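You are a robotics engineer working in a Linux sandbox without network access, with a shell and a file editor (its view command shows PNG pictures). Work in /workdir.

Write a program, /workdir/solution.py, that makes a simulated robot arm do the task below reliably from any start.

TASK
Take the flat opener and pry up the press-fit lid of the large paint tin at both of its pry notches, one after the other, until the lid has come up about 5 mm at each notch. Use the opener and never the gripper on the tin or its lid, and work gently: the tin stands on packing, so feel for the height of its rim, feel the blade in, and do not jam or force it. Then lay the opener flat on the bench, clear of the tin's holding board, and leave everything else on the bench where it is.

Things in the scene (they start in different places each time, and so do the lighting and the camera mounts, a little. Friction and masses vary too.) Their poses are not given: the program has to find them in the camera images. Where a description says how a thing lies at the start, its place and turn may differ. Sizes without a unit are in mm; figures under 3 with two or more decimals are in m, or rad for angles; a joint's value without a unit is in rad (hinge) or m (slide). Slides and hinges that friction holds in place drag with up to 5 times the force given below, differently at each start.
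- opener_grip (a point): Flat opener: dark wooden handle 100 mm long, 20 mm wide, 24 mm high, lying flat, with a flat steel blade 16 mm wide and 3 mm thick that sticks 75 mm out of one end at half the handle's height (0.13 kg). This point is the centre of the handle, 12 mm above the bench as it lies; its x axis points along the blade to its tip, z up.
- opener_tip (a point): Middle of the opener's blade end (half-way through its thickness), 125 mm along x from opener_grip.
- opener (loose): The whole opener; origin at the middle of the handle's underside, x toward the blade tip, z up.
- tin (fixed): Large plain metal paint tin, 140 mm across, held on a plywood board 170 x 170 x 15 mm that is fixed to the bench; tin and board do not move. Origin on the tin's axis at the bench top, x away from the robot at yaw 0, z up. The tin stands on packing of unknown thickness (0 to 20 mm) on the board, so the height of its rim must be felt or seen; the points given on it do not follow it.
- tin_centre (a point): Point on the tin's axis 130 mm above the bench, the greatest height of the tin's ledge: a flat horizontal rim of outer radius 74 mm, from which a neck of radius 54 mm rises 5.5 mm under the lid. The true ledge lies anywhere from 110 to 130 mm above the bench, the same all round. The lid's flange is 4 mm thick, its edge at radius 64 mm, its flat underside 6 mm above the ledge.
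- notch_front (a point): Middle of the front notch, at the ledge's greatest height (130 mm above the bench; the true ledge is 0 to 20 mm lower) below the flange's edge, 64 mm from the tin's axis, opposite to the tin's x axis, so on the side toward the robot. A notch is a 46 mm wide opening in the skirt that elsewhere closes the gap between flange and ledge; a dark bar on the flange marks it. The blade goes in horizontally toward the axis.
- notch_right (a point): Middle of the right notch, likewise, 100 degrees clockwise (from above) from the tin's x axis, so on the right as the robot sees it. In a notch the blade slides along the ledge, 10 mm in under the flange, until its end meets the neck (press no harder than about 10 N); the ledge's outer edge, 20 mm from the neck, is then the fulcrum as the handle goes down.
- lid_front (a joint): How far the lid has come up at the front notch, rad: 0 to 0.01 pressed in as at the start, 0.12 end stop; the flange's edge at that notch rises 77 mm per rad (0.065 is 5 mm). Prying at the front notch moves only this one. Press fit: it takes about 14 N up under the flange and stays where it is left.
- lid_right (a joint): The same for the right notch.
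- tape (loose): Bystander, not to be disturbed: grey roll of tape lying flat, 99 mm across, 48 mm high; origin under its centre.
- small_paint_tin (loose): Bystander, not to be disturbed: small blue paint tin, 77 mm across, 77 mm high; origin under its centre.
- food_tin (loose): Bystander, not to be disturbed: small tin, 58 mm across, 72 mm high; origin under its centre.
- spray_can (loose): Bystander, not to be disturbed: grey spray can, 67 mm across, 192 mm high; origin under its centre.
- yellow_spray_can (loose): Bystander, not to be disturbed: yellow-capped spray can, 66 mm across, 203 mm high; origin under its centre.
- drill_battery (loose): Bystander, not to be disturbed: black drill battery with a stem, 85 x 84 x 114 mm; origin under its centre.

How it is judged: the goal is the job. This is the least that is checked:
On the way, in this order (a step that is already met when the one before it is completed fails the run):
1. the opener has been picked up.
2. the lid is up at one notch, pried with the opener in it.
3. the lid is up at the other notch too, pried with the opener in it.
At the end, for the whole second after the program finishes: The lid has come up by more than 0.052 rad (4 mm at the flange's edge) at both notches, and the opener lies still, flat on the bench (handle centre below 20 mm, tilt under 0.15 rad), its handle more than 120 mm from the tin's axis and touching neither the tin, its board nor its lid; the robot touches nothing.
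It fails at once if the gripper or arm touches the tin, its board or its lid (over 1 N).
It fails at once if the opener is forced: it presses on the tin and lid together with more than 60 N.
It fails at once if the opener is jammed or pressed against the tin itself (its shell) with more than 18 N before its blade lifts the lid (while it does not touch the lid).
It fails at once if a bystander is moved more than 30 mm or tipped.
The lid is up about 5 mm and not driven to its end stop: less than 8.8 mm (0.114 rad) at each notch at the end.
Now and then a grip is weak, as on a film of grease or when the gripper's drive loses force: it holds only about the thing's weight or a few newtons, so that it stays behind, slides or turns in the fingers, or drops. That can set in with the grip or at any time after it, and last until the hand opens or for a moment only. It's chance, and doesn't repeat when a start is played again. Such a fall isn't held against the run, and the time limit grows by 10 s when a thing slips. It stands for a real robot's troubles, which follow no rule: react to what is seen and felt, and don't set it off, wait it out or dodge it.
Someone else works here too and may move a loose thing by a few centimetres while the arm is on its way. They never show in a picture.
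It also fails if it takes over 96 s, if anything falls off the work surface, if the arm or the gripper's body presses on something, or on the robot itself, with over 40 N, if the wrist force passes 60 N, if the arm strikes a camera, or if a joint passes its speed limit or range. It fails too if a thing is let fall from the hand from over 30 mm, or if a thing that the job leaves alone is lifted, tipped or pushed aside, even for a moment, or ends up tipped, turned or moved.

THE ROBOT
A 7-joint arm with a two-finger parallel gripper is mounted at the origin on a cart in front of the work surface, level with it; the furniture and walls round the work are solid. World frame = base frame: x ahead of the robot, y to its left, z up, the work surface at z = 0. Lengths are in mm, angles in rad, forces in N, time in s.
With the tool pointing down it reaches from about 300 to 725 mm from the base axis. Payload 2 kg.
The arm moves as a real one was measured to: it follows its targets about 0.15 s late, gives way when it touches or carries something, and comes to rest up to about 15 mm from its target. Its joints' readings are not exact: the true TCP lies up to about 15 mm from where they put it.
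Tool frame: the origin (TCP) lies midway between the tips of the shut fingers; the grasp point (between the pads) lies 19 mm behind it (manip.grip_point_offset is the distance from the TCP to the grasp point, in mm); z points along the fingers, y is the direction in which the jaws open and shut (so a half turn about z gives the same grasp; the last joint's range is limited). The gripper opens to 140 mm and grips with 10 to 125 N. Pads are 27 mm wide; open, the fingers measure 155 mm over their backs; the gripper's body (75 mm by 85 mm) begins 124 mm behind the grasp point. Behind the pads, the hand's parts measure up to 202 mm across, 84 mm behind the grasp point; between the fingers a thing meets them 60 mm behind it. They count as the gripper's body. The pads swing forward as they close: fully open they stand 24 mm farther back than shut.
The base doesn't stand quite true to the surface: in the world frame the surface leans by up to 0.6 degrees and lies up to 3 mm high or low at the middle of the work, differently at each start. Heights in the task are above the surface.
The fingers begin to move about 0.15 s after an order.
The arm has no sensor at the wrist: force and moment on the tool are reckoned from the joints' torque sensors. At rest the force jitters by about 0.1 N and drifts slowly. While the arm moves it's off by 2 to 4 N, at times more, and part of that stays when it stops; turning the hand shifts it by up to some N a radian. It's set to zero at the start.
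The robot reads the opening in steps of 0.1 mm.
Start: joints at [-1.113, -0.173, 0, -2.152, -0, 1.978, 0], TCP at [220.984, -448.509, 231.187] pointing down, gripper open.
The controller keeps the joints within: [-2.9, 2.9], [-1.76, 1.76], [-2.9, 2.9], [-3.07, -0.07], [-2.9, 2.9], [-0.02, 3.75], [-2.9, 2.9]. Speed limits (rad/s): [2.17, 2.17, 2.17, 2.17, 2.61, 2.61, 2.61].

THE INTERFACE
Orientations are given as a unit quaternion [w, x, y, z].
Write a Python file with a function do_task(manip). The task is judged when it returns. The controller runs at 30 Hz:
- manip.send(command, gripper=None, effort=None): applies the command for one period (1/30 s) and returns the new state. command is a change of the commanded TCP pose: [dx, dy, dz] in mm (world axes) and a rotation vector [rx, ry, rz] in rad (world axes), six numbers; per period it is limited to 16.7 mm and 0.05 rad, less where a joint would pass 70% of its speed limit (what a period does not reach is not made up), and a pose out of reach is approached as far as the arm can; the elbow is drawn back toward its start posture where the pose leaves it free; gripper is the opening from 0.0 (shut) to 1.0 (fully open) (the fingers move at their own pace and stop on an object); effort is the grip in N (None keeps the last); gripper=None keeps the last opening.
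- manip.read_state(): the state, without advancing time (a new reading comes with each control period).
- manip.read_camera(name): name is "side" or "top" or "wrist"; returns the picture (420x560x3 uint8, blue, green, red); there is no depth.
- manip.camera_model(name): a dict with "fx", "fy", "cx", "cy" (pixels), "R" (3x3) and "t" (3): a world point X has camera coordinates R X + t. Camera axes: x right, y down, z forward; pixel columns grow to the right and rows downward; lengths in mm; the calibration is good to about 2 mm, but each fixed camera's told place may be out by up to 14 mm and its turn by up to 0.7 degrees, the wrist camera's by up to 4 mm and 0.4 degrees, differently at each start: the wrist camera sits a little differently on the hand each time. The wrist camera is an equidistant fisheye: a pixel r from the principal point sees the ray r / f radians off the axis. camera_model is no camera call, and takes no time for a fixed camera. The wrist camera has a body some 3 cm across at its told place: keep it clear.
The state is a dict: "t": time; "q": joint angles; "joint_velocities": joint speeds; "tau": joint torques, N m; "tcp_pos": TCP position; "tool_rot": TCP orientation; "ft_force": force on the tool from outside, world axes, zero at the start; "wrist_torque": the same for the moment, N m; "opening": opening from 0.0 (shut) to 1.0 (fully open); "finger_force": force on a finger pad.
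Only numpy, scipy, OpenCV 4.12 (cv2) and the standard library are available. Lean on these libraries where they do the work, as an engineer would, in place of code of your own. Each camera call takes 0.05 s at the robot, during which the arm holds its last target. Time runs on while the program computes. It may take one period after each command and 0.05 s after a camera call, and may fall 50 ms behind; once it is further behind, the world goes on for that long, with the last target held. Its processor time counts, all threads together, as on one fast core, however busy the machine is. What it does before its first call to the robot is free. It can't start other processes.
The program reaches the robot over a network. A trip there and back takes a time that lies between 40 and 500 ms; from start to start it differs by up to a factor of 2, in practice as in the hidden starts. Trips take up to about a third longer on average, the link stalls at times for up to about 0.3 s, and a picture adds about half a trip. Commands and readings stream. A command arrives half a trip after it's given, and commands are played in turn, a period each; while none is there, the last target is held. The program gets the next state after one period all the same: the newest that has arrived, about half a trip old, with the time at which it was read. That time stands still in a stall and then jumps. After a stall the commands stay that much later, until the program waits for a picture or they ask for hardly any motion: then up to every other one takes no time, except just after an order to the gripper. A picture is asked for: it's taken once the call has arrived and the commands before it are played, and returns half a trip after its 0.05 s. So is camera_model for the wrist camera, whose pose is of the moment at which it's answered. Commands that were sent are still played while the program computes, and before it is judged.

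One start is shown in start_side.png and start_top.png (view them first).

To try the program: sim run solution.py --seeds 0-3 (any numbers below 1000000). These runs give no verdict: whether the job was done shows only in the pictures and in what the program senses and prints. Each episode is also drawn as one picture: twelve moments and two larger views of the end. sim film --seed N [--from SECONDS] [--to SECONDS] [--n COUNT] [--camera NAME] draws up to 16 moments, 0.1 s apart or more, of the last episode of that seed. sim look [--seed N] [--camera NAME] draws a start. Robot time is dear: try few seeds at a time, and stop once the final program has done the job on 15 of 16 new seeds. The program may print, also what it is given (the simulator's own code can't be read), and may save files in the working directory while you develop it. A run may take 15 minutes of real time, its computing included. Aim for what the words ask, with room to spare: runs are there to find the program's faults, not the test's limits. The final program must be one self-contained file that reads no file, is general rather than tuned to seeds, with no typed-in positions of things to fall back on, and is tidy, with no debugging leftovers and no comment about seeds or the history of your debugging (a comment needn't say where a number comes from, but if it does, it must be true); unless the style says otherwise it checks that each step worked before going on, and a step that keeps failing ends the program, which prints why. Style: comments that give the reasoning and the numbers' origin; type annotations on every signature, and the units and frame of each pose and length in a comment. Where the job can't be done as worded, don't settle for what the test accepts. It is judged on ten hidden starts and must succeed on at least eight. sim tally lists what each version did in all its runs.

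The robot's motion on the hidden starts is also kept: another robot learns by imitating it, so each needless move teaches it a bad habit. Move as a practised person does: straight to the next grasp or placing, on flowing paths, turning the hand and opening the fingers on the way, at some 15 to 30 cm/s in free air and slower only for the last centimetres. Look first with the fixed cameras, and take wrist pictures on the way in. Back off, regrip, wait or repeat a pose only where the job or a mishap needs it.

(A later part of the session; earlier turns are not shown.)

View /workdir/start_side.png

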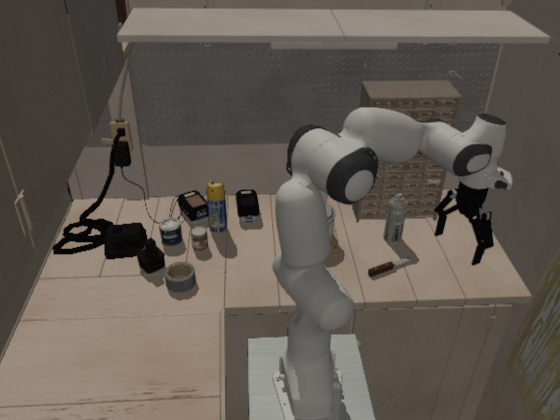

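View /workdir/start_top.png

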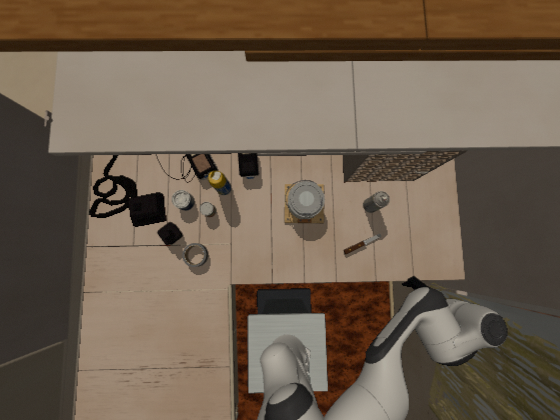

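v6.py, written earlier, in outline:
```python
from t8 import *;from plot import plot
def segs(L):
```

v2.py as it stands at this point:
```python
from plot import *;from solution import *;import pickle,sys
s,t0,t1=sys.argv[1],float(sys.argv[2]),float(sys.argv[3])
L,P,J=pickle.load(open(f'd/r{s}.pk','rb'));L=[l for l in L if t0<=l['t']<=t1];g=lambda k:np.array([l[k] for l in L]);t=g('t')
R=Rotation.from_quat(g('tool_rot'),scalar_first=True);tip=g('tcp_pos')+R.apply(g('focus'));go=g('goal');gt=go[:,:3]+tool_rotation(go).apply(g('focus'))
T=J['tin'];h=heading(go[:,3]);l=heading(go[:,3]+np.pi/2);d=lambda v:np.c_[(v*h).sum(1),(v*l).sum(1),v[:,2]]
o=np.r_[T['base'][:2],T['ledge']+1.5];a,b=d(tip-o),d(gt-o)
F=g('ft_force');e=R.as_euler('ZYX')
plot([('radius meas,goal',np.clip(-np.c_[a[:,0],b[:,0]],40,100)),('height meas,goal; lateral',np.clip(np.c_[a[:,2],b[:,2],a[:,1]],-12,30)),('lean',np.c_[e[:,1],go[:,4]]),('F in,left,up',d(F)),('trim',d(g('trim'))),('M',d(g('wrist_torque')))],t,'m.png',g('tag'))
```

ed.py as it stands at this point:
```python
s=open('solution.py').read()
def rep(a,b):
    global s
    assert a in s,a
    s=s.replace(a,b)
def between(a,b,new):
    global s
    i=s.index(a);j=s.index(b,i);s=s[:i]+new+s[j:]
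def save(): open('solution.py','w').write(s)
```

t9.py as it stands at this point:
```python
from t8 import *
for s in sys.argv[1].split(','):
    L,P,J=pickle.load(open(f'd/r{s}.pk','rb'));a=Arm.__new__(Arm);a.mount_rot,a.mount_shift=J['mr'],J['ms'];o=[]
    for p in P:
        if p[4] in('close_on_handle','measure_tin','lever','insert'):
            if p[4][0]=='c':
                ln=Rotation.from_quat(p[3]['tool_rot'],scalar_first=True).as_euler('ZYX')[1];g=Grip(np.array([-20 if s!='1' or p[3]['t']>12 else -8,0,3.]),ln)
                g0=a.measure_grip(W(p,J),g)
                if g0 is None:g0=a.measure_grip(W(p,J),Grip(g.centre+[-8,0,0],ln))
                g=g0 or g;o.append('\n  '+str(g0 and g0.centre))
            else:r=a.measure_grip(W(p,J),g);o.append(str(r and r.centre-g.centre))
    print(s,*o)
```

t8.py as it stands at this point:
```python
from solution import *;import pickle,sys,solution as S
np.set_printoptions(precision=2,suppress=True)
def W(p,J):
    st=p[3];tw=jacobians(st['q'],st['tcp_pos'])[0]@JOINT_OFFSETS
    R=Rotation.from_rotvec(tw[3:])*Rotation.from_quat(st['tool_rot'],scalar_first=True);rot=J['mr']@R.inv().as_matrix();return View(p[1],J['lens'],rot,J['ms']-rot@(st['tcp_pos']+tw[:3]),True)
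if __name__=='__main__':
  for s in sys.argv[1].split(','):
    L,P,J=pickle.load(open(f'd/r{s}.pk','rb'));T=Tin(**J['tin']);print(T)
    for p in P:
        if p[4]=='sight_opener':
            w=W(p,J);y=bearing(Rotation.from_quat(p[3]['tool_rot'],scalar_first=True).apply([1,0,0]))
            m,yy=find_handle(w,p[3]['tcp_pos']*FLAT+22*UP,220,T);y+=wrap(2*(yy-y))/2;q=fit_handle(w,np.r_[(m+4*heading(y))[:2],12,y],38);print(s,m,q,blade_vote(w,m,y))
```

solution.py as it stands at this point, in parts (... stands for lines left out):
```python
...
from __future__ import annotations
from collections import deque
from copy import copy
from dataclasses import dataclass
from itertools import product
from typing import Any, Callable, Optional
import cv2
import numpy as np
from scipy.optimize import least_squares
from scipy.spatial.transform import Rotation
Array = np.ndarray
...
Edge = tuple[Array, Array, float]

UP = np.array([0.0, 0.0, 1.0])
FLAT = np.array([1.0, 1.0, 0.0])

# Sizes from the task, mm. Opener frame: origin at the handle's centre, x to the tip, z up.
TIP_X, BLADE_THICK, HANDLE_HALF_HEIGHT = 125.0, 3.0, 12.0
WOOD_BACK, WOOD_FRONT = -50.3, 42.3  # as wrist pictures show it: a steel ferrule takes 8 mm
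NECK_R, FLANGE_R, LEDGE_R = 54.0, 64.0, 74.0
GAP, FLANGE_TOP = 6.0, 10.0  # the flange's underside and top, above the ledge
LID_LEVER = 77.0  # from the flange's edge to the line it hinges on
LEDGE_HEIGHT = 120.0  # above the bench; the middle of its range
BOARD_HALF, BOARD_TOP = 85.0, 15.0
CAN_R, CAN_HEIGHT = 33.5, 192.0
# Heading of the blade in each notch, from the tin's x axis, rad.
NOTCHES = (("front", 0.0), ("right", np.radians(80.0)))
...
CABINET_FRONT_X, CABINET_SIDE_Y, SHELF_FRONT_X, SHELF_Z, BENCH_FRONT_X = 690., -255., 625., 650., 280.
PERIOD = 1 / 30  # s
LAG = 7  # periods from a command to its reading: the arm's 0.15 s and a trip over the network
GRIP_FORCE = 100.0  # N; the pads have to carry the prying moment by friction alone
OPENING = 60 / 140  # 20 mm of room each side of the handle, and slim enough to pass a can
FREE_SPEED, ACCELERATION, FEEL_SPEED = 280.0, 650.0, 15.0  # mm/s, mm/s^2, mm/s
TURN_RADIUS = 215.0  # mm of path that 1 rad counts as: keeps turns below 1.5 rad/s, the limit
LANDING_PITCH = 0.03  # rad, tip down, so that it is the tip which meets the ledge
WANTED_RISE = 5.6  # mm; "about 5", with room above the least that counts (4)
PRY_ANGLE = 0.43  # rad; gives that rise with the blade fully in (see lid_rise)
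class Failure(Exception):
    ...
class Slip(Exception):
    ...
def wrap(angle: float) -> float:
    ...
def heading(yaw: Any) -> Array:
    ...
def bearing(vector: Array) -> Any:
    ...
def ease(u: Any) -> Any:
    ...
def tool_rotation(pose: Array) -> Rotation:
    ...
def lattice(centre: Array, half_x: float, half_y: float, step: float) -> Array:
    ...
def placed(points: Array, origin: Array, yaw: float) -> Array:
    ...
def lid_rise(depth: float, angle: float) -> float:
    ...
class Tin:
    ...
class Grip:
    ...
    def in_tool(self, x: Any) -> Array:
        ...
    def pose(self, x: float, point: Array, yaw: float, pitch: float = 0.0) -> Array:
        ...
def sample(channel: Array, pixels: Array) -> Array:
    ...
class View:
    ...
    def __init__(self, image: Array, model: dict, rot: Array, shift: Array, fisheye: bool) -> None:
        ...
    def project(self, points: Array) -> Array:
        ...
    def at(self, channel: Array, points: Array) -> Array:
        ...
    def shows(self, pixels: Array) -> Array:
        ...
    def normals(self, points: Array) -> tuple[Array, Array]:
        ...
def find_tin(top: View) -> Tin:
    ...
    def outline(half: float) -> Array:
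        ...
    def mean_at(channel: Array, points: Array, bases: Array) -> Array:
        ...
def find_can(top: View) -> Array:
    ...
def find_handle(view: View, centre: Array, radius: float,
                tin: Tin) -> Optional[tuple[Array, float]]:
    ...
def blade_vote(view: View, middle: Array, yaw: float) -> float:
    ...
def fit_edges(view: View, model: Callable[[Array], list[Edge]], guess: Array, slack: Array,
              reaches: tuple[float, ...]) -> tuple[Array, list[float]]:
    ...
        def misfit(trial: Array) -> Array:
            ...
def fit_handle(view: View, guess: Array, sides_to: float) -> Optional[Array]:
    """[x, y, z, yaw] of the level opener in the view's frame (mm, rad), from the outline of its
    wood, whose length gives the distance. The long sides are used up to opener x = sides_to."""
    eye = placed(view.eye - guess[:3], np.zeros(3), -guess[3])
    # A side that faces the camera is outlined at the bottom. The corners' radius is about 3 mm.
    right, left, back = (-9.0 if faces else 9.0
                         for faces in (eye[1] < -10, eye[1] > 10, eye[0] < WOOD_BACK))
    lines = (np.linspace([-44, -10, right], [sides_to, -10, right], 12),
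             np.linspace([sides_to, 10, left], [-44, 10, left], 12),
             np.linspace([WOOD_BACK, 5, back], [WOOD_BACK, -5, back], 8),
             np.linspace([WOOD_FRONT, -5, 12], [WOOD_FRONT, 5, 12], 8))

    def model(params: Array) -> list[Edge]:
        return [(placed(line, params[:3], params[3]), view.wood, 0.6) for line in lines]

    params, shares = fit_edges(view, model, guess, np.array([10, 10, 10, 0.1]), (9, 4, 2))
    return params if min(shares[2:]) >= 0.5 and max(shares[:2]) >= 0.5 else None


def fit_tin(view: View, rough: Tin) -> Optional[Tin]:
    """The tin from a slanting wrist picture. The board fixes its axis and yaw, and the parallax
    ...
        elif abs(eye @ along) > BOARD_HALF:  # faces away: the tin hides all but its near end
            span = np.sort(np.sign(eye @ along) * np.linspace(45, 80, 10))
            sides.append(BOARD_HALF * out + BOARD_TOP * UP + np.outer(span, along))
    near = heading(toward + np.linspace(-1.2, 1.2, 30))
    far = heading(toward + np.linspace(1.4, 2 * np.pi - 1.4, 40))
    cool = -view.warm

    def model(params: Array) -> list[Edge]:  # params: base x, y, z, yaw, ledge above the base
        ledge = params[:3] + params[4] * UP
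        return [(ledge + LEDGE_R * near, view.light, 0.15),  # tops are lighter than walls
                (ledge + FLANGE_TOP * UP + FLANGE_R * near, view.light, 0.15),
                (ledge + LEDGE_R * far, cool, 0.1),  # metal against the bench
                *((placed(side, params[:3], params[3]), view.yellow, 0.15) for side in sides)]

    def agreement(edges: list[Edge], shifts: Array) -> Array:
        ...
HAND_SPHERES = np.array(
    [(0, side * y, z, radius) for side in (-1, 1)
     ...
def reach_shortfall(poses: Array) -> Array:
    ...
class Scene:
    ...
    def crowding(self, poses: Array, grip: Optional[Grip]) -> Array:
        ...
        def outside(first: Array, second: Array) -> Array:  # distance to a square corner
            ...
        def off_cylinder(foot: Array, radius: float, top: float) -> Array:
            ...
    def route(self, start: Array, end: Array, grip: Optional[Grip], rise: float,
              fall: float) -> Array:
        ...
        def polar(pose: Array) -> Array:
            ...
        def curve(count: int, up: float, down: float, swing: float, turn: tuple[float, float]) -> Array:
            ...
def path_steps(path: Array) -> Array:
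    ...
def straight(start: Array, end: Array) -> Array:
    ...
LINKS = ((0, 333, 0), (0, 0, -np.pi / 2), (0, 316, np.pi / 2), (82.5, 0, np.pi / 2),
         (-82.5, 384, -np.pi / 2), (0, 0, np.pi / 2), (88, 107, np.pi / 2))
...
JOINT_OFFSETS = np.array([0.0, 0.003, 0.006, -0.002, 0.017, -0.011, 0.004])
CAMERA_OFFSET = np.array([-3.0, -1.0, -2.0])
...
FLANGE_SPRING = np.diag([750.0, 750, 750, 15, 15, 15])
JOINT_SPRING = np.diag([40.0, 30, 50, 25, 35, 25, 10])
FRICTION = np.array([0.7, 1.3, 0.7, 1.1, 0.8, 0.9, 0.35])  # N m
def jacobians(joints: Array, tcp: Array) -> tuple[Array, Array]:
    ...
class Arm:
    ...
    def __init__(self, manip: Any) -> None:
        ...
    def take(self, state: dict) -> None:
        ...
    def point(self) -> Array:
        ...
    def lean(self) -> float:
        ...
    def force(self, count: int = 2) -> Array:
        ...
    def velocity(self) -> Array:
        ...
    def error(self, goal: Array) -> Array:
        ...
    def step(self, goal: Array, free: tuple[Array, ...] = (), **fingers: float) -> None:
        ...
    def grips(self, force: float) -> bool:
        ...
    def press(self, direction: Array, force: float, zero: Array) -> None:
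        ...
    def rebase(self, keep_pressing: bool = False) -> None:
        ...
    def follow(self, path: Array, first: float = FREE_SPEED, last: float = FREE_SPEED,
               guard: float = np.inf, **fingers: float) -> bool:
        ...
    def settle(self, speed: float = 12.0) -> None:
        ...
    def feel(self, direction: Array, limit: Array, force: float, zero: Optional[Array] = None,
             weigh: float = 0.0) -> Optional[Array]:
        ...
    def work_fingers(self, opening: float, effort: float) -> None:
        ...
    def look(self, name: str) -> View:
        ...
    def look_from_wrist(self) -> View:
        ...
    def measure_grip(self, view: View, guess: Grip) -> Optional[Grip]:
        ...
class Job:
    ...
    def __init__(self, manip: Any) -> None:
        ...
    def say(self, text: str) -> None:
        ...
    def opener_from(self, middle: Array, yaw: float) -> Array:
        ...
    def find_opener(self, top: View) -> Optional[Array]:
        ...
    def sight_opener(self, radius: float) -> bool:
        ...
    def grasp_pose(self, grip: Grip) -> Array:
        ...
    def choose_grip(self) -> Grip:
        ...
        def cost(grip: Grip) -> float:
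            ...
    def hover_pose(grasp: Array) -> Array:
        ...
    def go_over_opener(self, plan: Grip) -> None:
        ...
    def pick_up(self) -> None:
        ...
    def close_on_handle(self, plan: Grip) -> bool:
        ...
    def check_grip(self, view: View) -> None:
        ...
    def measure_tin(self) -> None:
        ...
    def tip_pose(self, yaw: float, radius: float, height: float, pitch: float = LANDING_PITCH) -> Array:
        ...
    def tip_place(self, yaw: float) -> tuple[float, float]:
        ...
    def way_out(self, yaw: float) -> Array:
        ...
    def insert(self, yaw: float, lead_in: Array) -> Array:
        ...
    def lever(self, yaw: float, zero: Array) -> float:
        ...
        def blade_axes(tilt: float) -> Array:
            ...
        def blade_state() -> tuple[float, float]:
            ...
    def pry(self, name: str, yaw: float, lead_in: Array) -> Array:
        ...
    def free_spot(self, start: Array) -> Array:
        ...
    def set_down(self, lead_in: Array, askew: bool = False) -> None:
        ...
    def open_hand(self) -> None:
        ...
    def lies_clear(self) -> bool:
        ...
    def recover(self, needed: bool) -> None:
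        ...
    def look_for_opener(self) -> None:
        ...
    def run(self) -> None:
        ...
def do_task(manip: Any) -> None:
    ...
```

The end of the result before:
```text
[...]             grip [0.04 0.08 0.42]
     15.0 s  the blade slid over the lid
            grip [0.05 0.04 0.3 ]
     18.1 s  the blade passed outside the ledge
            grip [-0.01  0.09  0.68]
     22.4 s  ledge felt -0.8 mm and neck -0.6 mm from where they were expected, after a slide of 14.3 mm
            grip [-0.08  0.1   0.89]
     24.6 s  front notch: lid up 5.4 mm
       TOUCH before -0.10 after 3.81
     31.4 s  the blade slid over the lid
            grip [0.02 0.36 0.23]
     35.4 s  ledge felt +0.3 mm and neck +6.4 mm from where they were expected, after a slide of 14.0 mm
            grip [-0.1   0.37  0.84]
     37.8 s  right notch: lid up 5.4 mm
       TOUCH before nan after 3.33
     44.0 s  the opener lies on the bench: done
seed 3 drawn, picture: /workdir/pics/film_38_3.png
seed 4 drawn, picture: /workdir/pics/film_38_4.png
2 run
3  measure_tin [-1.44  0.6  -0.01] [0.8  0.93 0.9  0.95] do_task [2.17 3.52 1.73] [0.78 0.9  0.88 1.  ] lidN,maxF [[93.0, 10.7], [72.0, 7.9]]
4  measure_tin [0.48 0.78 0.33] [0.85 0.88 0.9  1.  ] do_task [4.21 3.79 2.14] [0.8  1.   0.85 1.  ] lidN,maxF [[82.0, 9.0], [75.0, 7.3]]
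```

```bash
cd /workdir; cat > v7.py <<'E'
from v6 import *
np.set_printoptions(precision=2,suppress=True,linewidth=200)
bins=[-.04,0,.08,.15,.22,.29,.35,.40,.46,.52,.6]
print(bins)
for s in sys.argv[1].split(','):
    L,P,J=pickle.load(open(f'd/r{s}.pk','rb'))
    for k0,k,i in segs(L):
        if i+20>=len(L):continue
        h=heading(L[k]['goal'][3]);n=np.cross(UP,h);z=L[k0+3:k0+22];F0=np.mean([l['ft_force'] for l in z],0);M0=np.mean([l['wrist_torque'] for l in z],0)
        p,R=true(L[k-1]);ful=p+R.apply(L[k]['focus'])-20*h-1.5*UP;l0=L[k-1]['goal'][4]-.03;r=[]
        for l in L[k:i+20]:
            p,R=true(l);F=l['ft_force']-F0;r.append((l0-R.as_euler('ZYX')[1],(l['wrist_torque']-M0+np.cross(p-244*R.apply(UP)-ful,F)/1000)@n))
        r=np.array(r);a=r[:i-k]
        print(s,np.array([a[(a[:,0]>x)&(a[:,0]<=y),1].mean() if ((a[:,0]>x)&(a[:,0]<=y)).any() else np.nan for x,y in zip(bins,bins[1:])]),'hold',r[i-k:i-k+3,1].mean().round(2),'out',r[-8:].mean(0))
E
python3 v7.py 1,2,3,4,8,29,19; python3 v2.py 4 10 36
```

View /workdir/m.png

```text
[-0.04, 0, 0.08, 0.15, 0.22, 0.29, 0.35, 0.4, 0.46, 0.52, 0.6]
1 [0.84 1.02 1.23 1.27 1.61 1.75 1.72 1.75  nan  nan] hold 1.67 out [0.37 1.05]
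1 [0.17 0.17 0.59 0.75 1.08 1.11 1.49 1.86  nan  nan] hold 1.87 out [0.36 0.87]
2 [0.24 0.68 0.5  0.85 1.14 1.28 1.17 0.98  nan  nan] hold 1.25 out [0.39 0.6 ]
2 [0.31 0.32 0.26 0.65 1.02 0.54 0.99 1.5   nan  nan] hold 1.35 out [0.41 0.62]
3 [0.55 0.49 0.95 1.27 1.37 1.59 1.79 1.62  nan  nan] hold 2.0 out [0.37 1.07]
3 [0.69 0.47 0.65 0.89 1.17 1.21 1.41 1.31  nan  nan] hold 1.42 out [0.38 0.73]
4 [0.63 0.81 0.87 1.03 1.2  1.39 1.51 1.53  nan  nan] hold 1.53 out [0.37 0.9 ]
4 [0.44 0.6  0.61 0.75 1.17 1.31 1.34 1.38  nan  nan] hold 1.32 out [0.36 0.89]
8 [0.6  0.8  0.61 1.03 1.23 1.24 1.44 1.72  nan  nan] hold 1.34 out [0.4  0.82]
8 [0.76 0.7  0.89 0.99 1.2  1.53 1.33 1.51  nan  nan] hold 1.49 out [0.4  0.84]
29 [0.27 0.59 0.7  1.1  1.34 1.55 1.63 2.05  nan  nan] hold 2.27 out [0.39 1.21]
29 [0.84 0.94 0.98 1.4  1.73 1.76 1.98 2.06  nan  nan] hold 2.12 out [0.38 1.17]
19 [1.13 1.19 1.14 1.31 1.6  2.15 1.85 1.55  nan  nan] hold 1.94 out [0.38 1.37]
19 [0.52 0.62 0.47 0.95 1.14 1.49 1.61 1.79  nan  nan] hold 1.75 out [0.38 0.7 ]
19 [0.17 0.08 0.11 0.55 0.49 0.67 1.31 1.62  nan  nan] hold 1.15 out [0.37 0.47]
19 [0.58 0.51 0.53 0.98 0.93 1.24 0.79 1.05  nan  nan] hold 1.22 out [0.38 0.93]
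19 [0.61 1.   1.13 1.29 1.11 1.29  nan  nan  nan  nan] hold 1.59 out [0.39 1.36]
```

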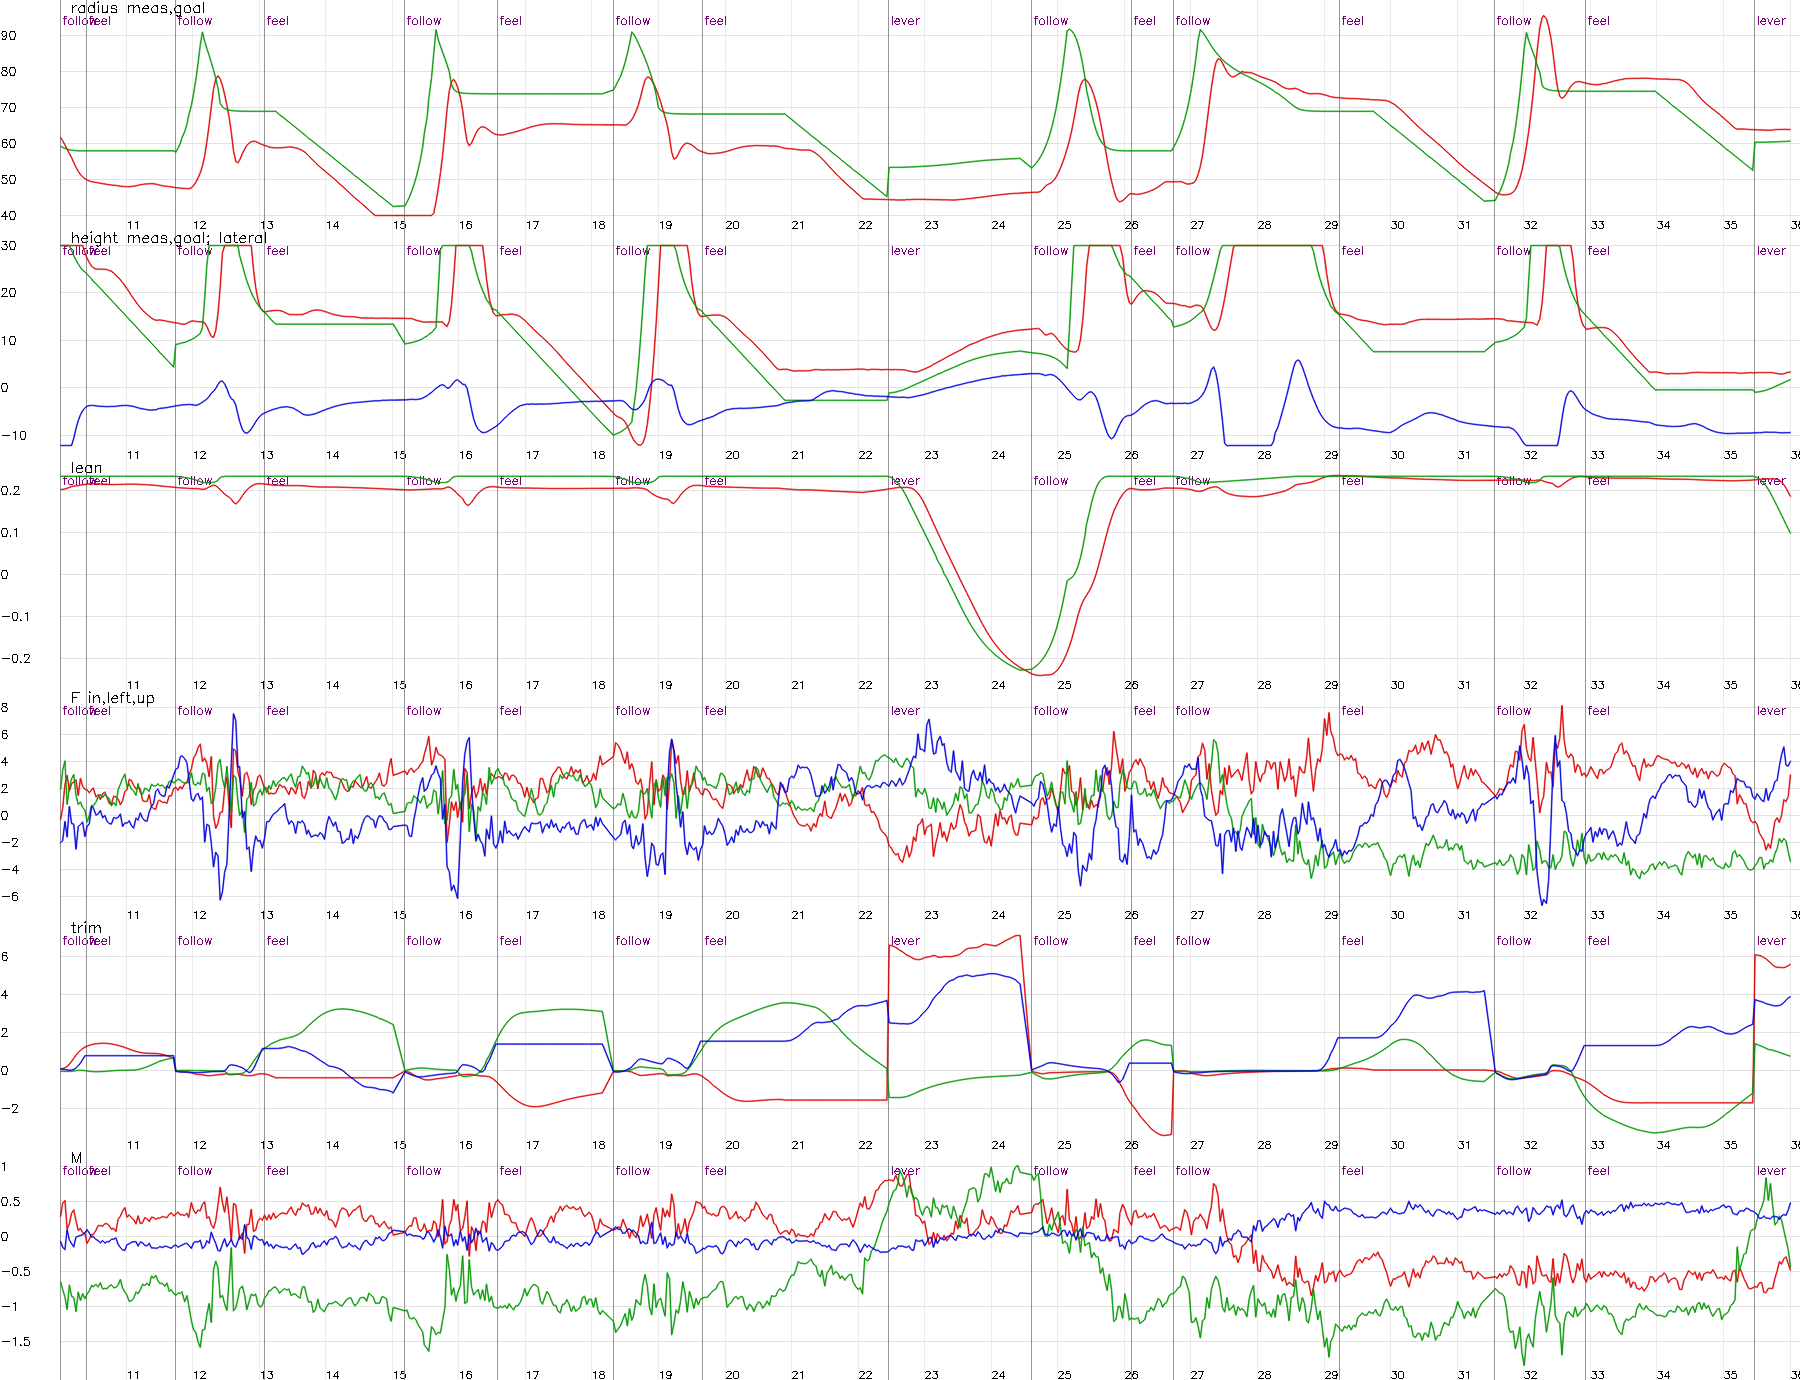

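```bash
cd /workdir; python3 - <<'E'
from ed import *
rep("""    def model(params: Array) -> list[Edge]:
        return [(placed(line, params[:3], params[3]), view.wood, 0.6) for line in lines]
""","""    # The rivets outvote an end that a seam of the bench or a shadow seems to lengthen.
    rivets = [[x, 0, 12] + RIVET_R * heading(np.linspace(0, 2 * np.pi, 14, False)) for x in RIVETS_X]

    def model(params: Array) -> list[Edge]:
        return ([(placed(line, params[:3], params[3]), view.wood, 0.6) for line in lines]
                + [(placed(rivet, params[:3], params[3]), view.light, 0.3) for rivet in rivets])
""")
rep("    return params if min(shares[2:]) >= 0.5 and max(shares[:2]) >= 0.5 else None","""    marks = sum(share >= 0.5 for share in shares[2:])  # ends and rivets; two fix the length
    return params if marks >= 2 and shares[3] >= 0.5 and max(shares[:2]) >= 0.5 else None""")
rep("(9, 4, 2))","(9, 4, 2, 1.5))")
rep("NECK_R, FLANGE_R, LEDGE_R =","RIVETS_X, RIVET_R = (-25.7, 20.0), 3.2  # brass, on the handle's top; from wrist pictures\nNECK_R, FLANGE_R, LEDGE_R =")
save()
E
cat > t10.py <<'E'
from t8 import *
X=[]
for s in '0,1,2,3,4,8,14,19,29'.split(','):
    L,P,J=pickle.load(open(f'd/r{s}.pk','rb'));T=Tin(**J['tin'])
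    p=[p for p in P if p[4]=='sight_opener'][0];im=p[1][...,0].astype(float);r=[]
    for c in (slice(217,222),slice(312,317)):
        d=-np.diff(im[210:228,c].mean(1));k=d.argmax();w=d[k-1:k+2].clip(0);r.append(210.5+k+(w[2]-w[0])/w.sum())
    print(s,np.round(r,1))
E
python3 t10.py; python3 t9.py 1,2,3,4,19,8;python3 t8.py 1,2,3,19,29
```

```text
0 [220.3 220.2]
1 [219.7 219.5]
2 [220.2 220.5]
3 [217.5 217.3]
4 [214.6 214.6]
8 [218.4 218.7]
14 [219.2 219.3]
19 [217.3 217.9]
29 [220.7 220.3]
1 
  [-8.7  -0.13 -6.12] [ 0.02  0.02 -0.15] 
  [-8.89 -0.08 -9.45] 
  [-18.5   -0.17   4.86] [-0.09  0.01 -0.16] [-0.03  0.13 -0.33]
2 
  [-18.73  -0.36   0.88] [-0.19 -0.04  0.14] [-0.27 -0.02  0.51] [-0.2   0.22  0.76]
3 
  [-20.52   0.1    5.54] [-0.12 -0.04  0.05] [-0.18 -0.02  0.17] [-0.11 -0.01 -0.26]
4 
  [-21.46  -0.04   3.12] 
  [-21.     0.03   4.11] [-0.05  0.07  0.23] [-0.04  0.05  0.19] [-0.05  0.01 -0.3 ] [-0.16  0.11  0.52] [-0.04  0.2  -0.42] [-0.17  0.25  0.5 ]
19 
  [-18.48   0.17   4.47] [ 0.   -0.06  0.01] [-0.07 -0.12 -0.13] [-0.07  0.05 -0.05] 
  [-18.54   0.03   4.51] [-0.09 -0.04  0.12] 
  [-17.71   0.03   5.12] 
  [-16.2   -0.02   0.76] [-0.01 -0.04 -0.41] 
  [-15.16  -0.08   0.76] 
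  [-14.44  -0.06   0.66]
8 
  [-20.26  -0.05   1.23] 
  [-20.27  -0.15   1.05] [-0.28  0.11 -0.14] [-0.28  0.12 -0.01] [-0.22  0.19 -0.7 ]
Tin(base=array([622.77,  42.23,   0.09]), yaw=np.float64(-0.2849733362444909), ledge=np.float64(124.26124691176402))
1 [ 589.02 -264.95   22.  ] [ 588.62 -267.19   13.7    -1.55] 0.2193146
1 [ 471.07 -118.25   22.  ] [ 473.35 -121.59   11.73   -0.77] 0.21110107
1 [ 515.19 -175.48   22.  ] [ 515.82 -171.85   12.16    1.11] 0.24245726
Tin(base=array([541.97, -62.92,   8.7 ]), yaw=np.float64(-0.556987373748476), ledge=np.float64(115.03413411061248))
2 [ 512.68 -433.88   22.  ] [ 506.85 -431.69    9.93    2.78] 0.17951383
2 [ 390.4  -250.57   22.  ] [ 391.67 -247.94    5.82    0.86] 0.16033727
Tin(base=array([585.61,  74.31,   0.54]), yaw=np.float64(0.4666677081997075), ledge=np.float64(125.64000261217006))
3 [ 529.46 -306.96   22.  ] [ 527.67 -302.5    10.57    1.78] 0.19240874
3 [ 665.55 -160.24   22.  ] [ 663.05 -154.55   10.03    1.87] 0.16880259
Tin(base=array([624.04,  -3.16,   7.06]), yaw=np.float64(-0.6813382849957064), ledge=np.float64(116.97009069328683))
19 [ 375.03 -223.97   22.  ] [ 379.58 -222.97   10.7    -0.01] 0.1946898
Tin(base=array([494.02,  46.55,  -3.62]), yaw=np.float64(-0.10053900253168857), ledge=np.float64(116.94715468673581))
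29 [ 574.11 -437.44   22.  ] [ 568.88 -435.36   18.07    2.6 ] 0.25044948
29 [ 424.52 -185.58   22.  ] [ 426.8  -181.62   13.83    1.26] 0.2850344
29 [ 427.67 -189.23   22.  ] [ 428.1  -182.77   15.82    1.26] 0.29570246
29 [ 428.08 -189.3    22.  ] [ 430.48 -183.66   13.53    1.28] 0.28610215
```

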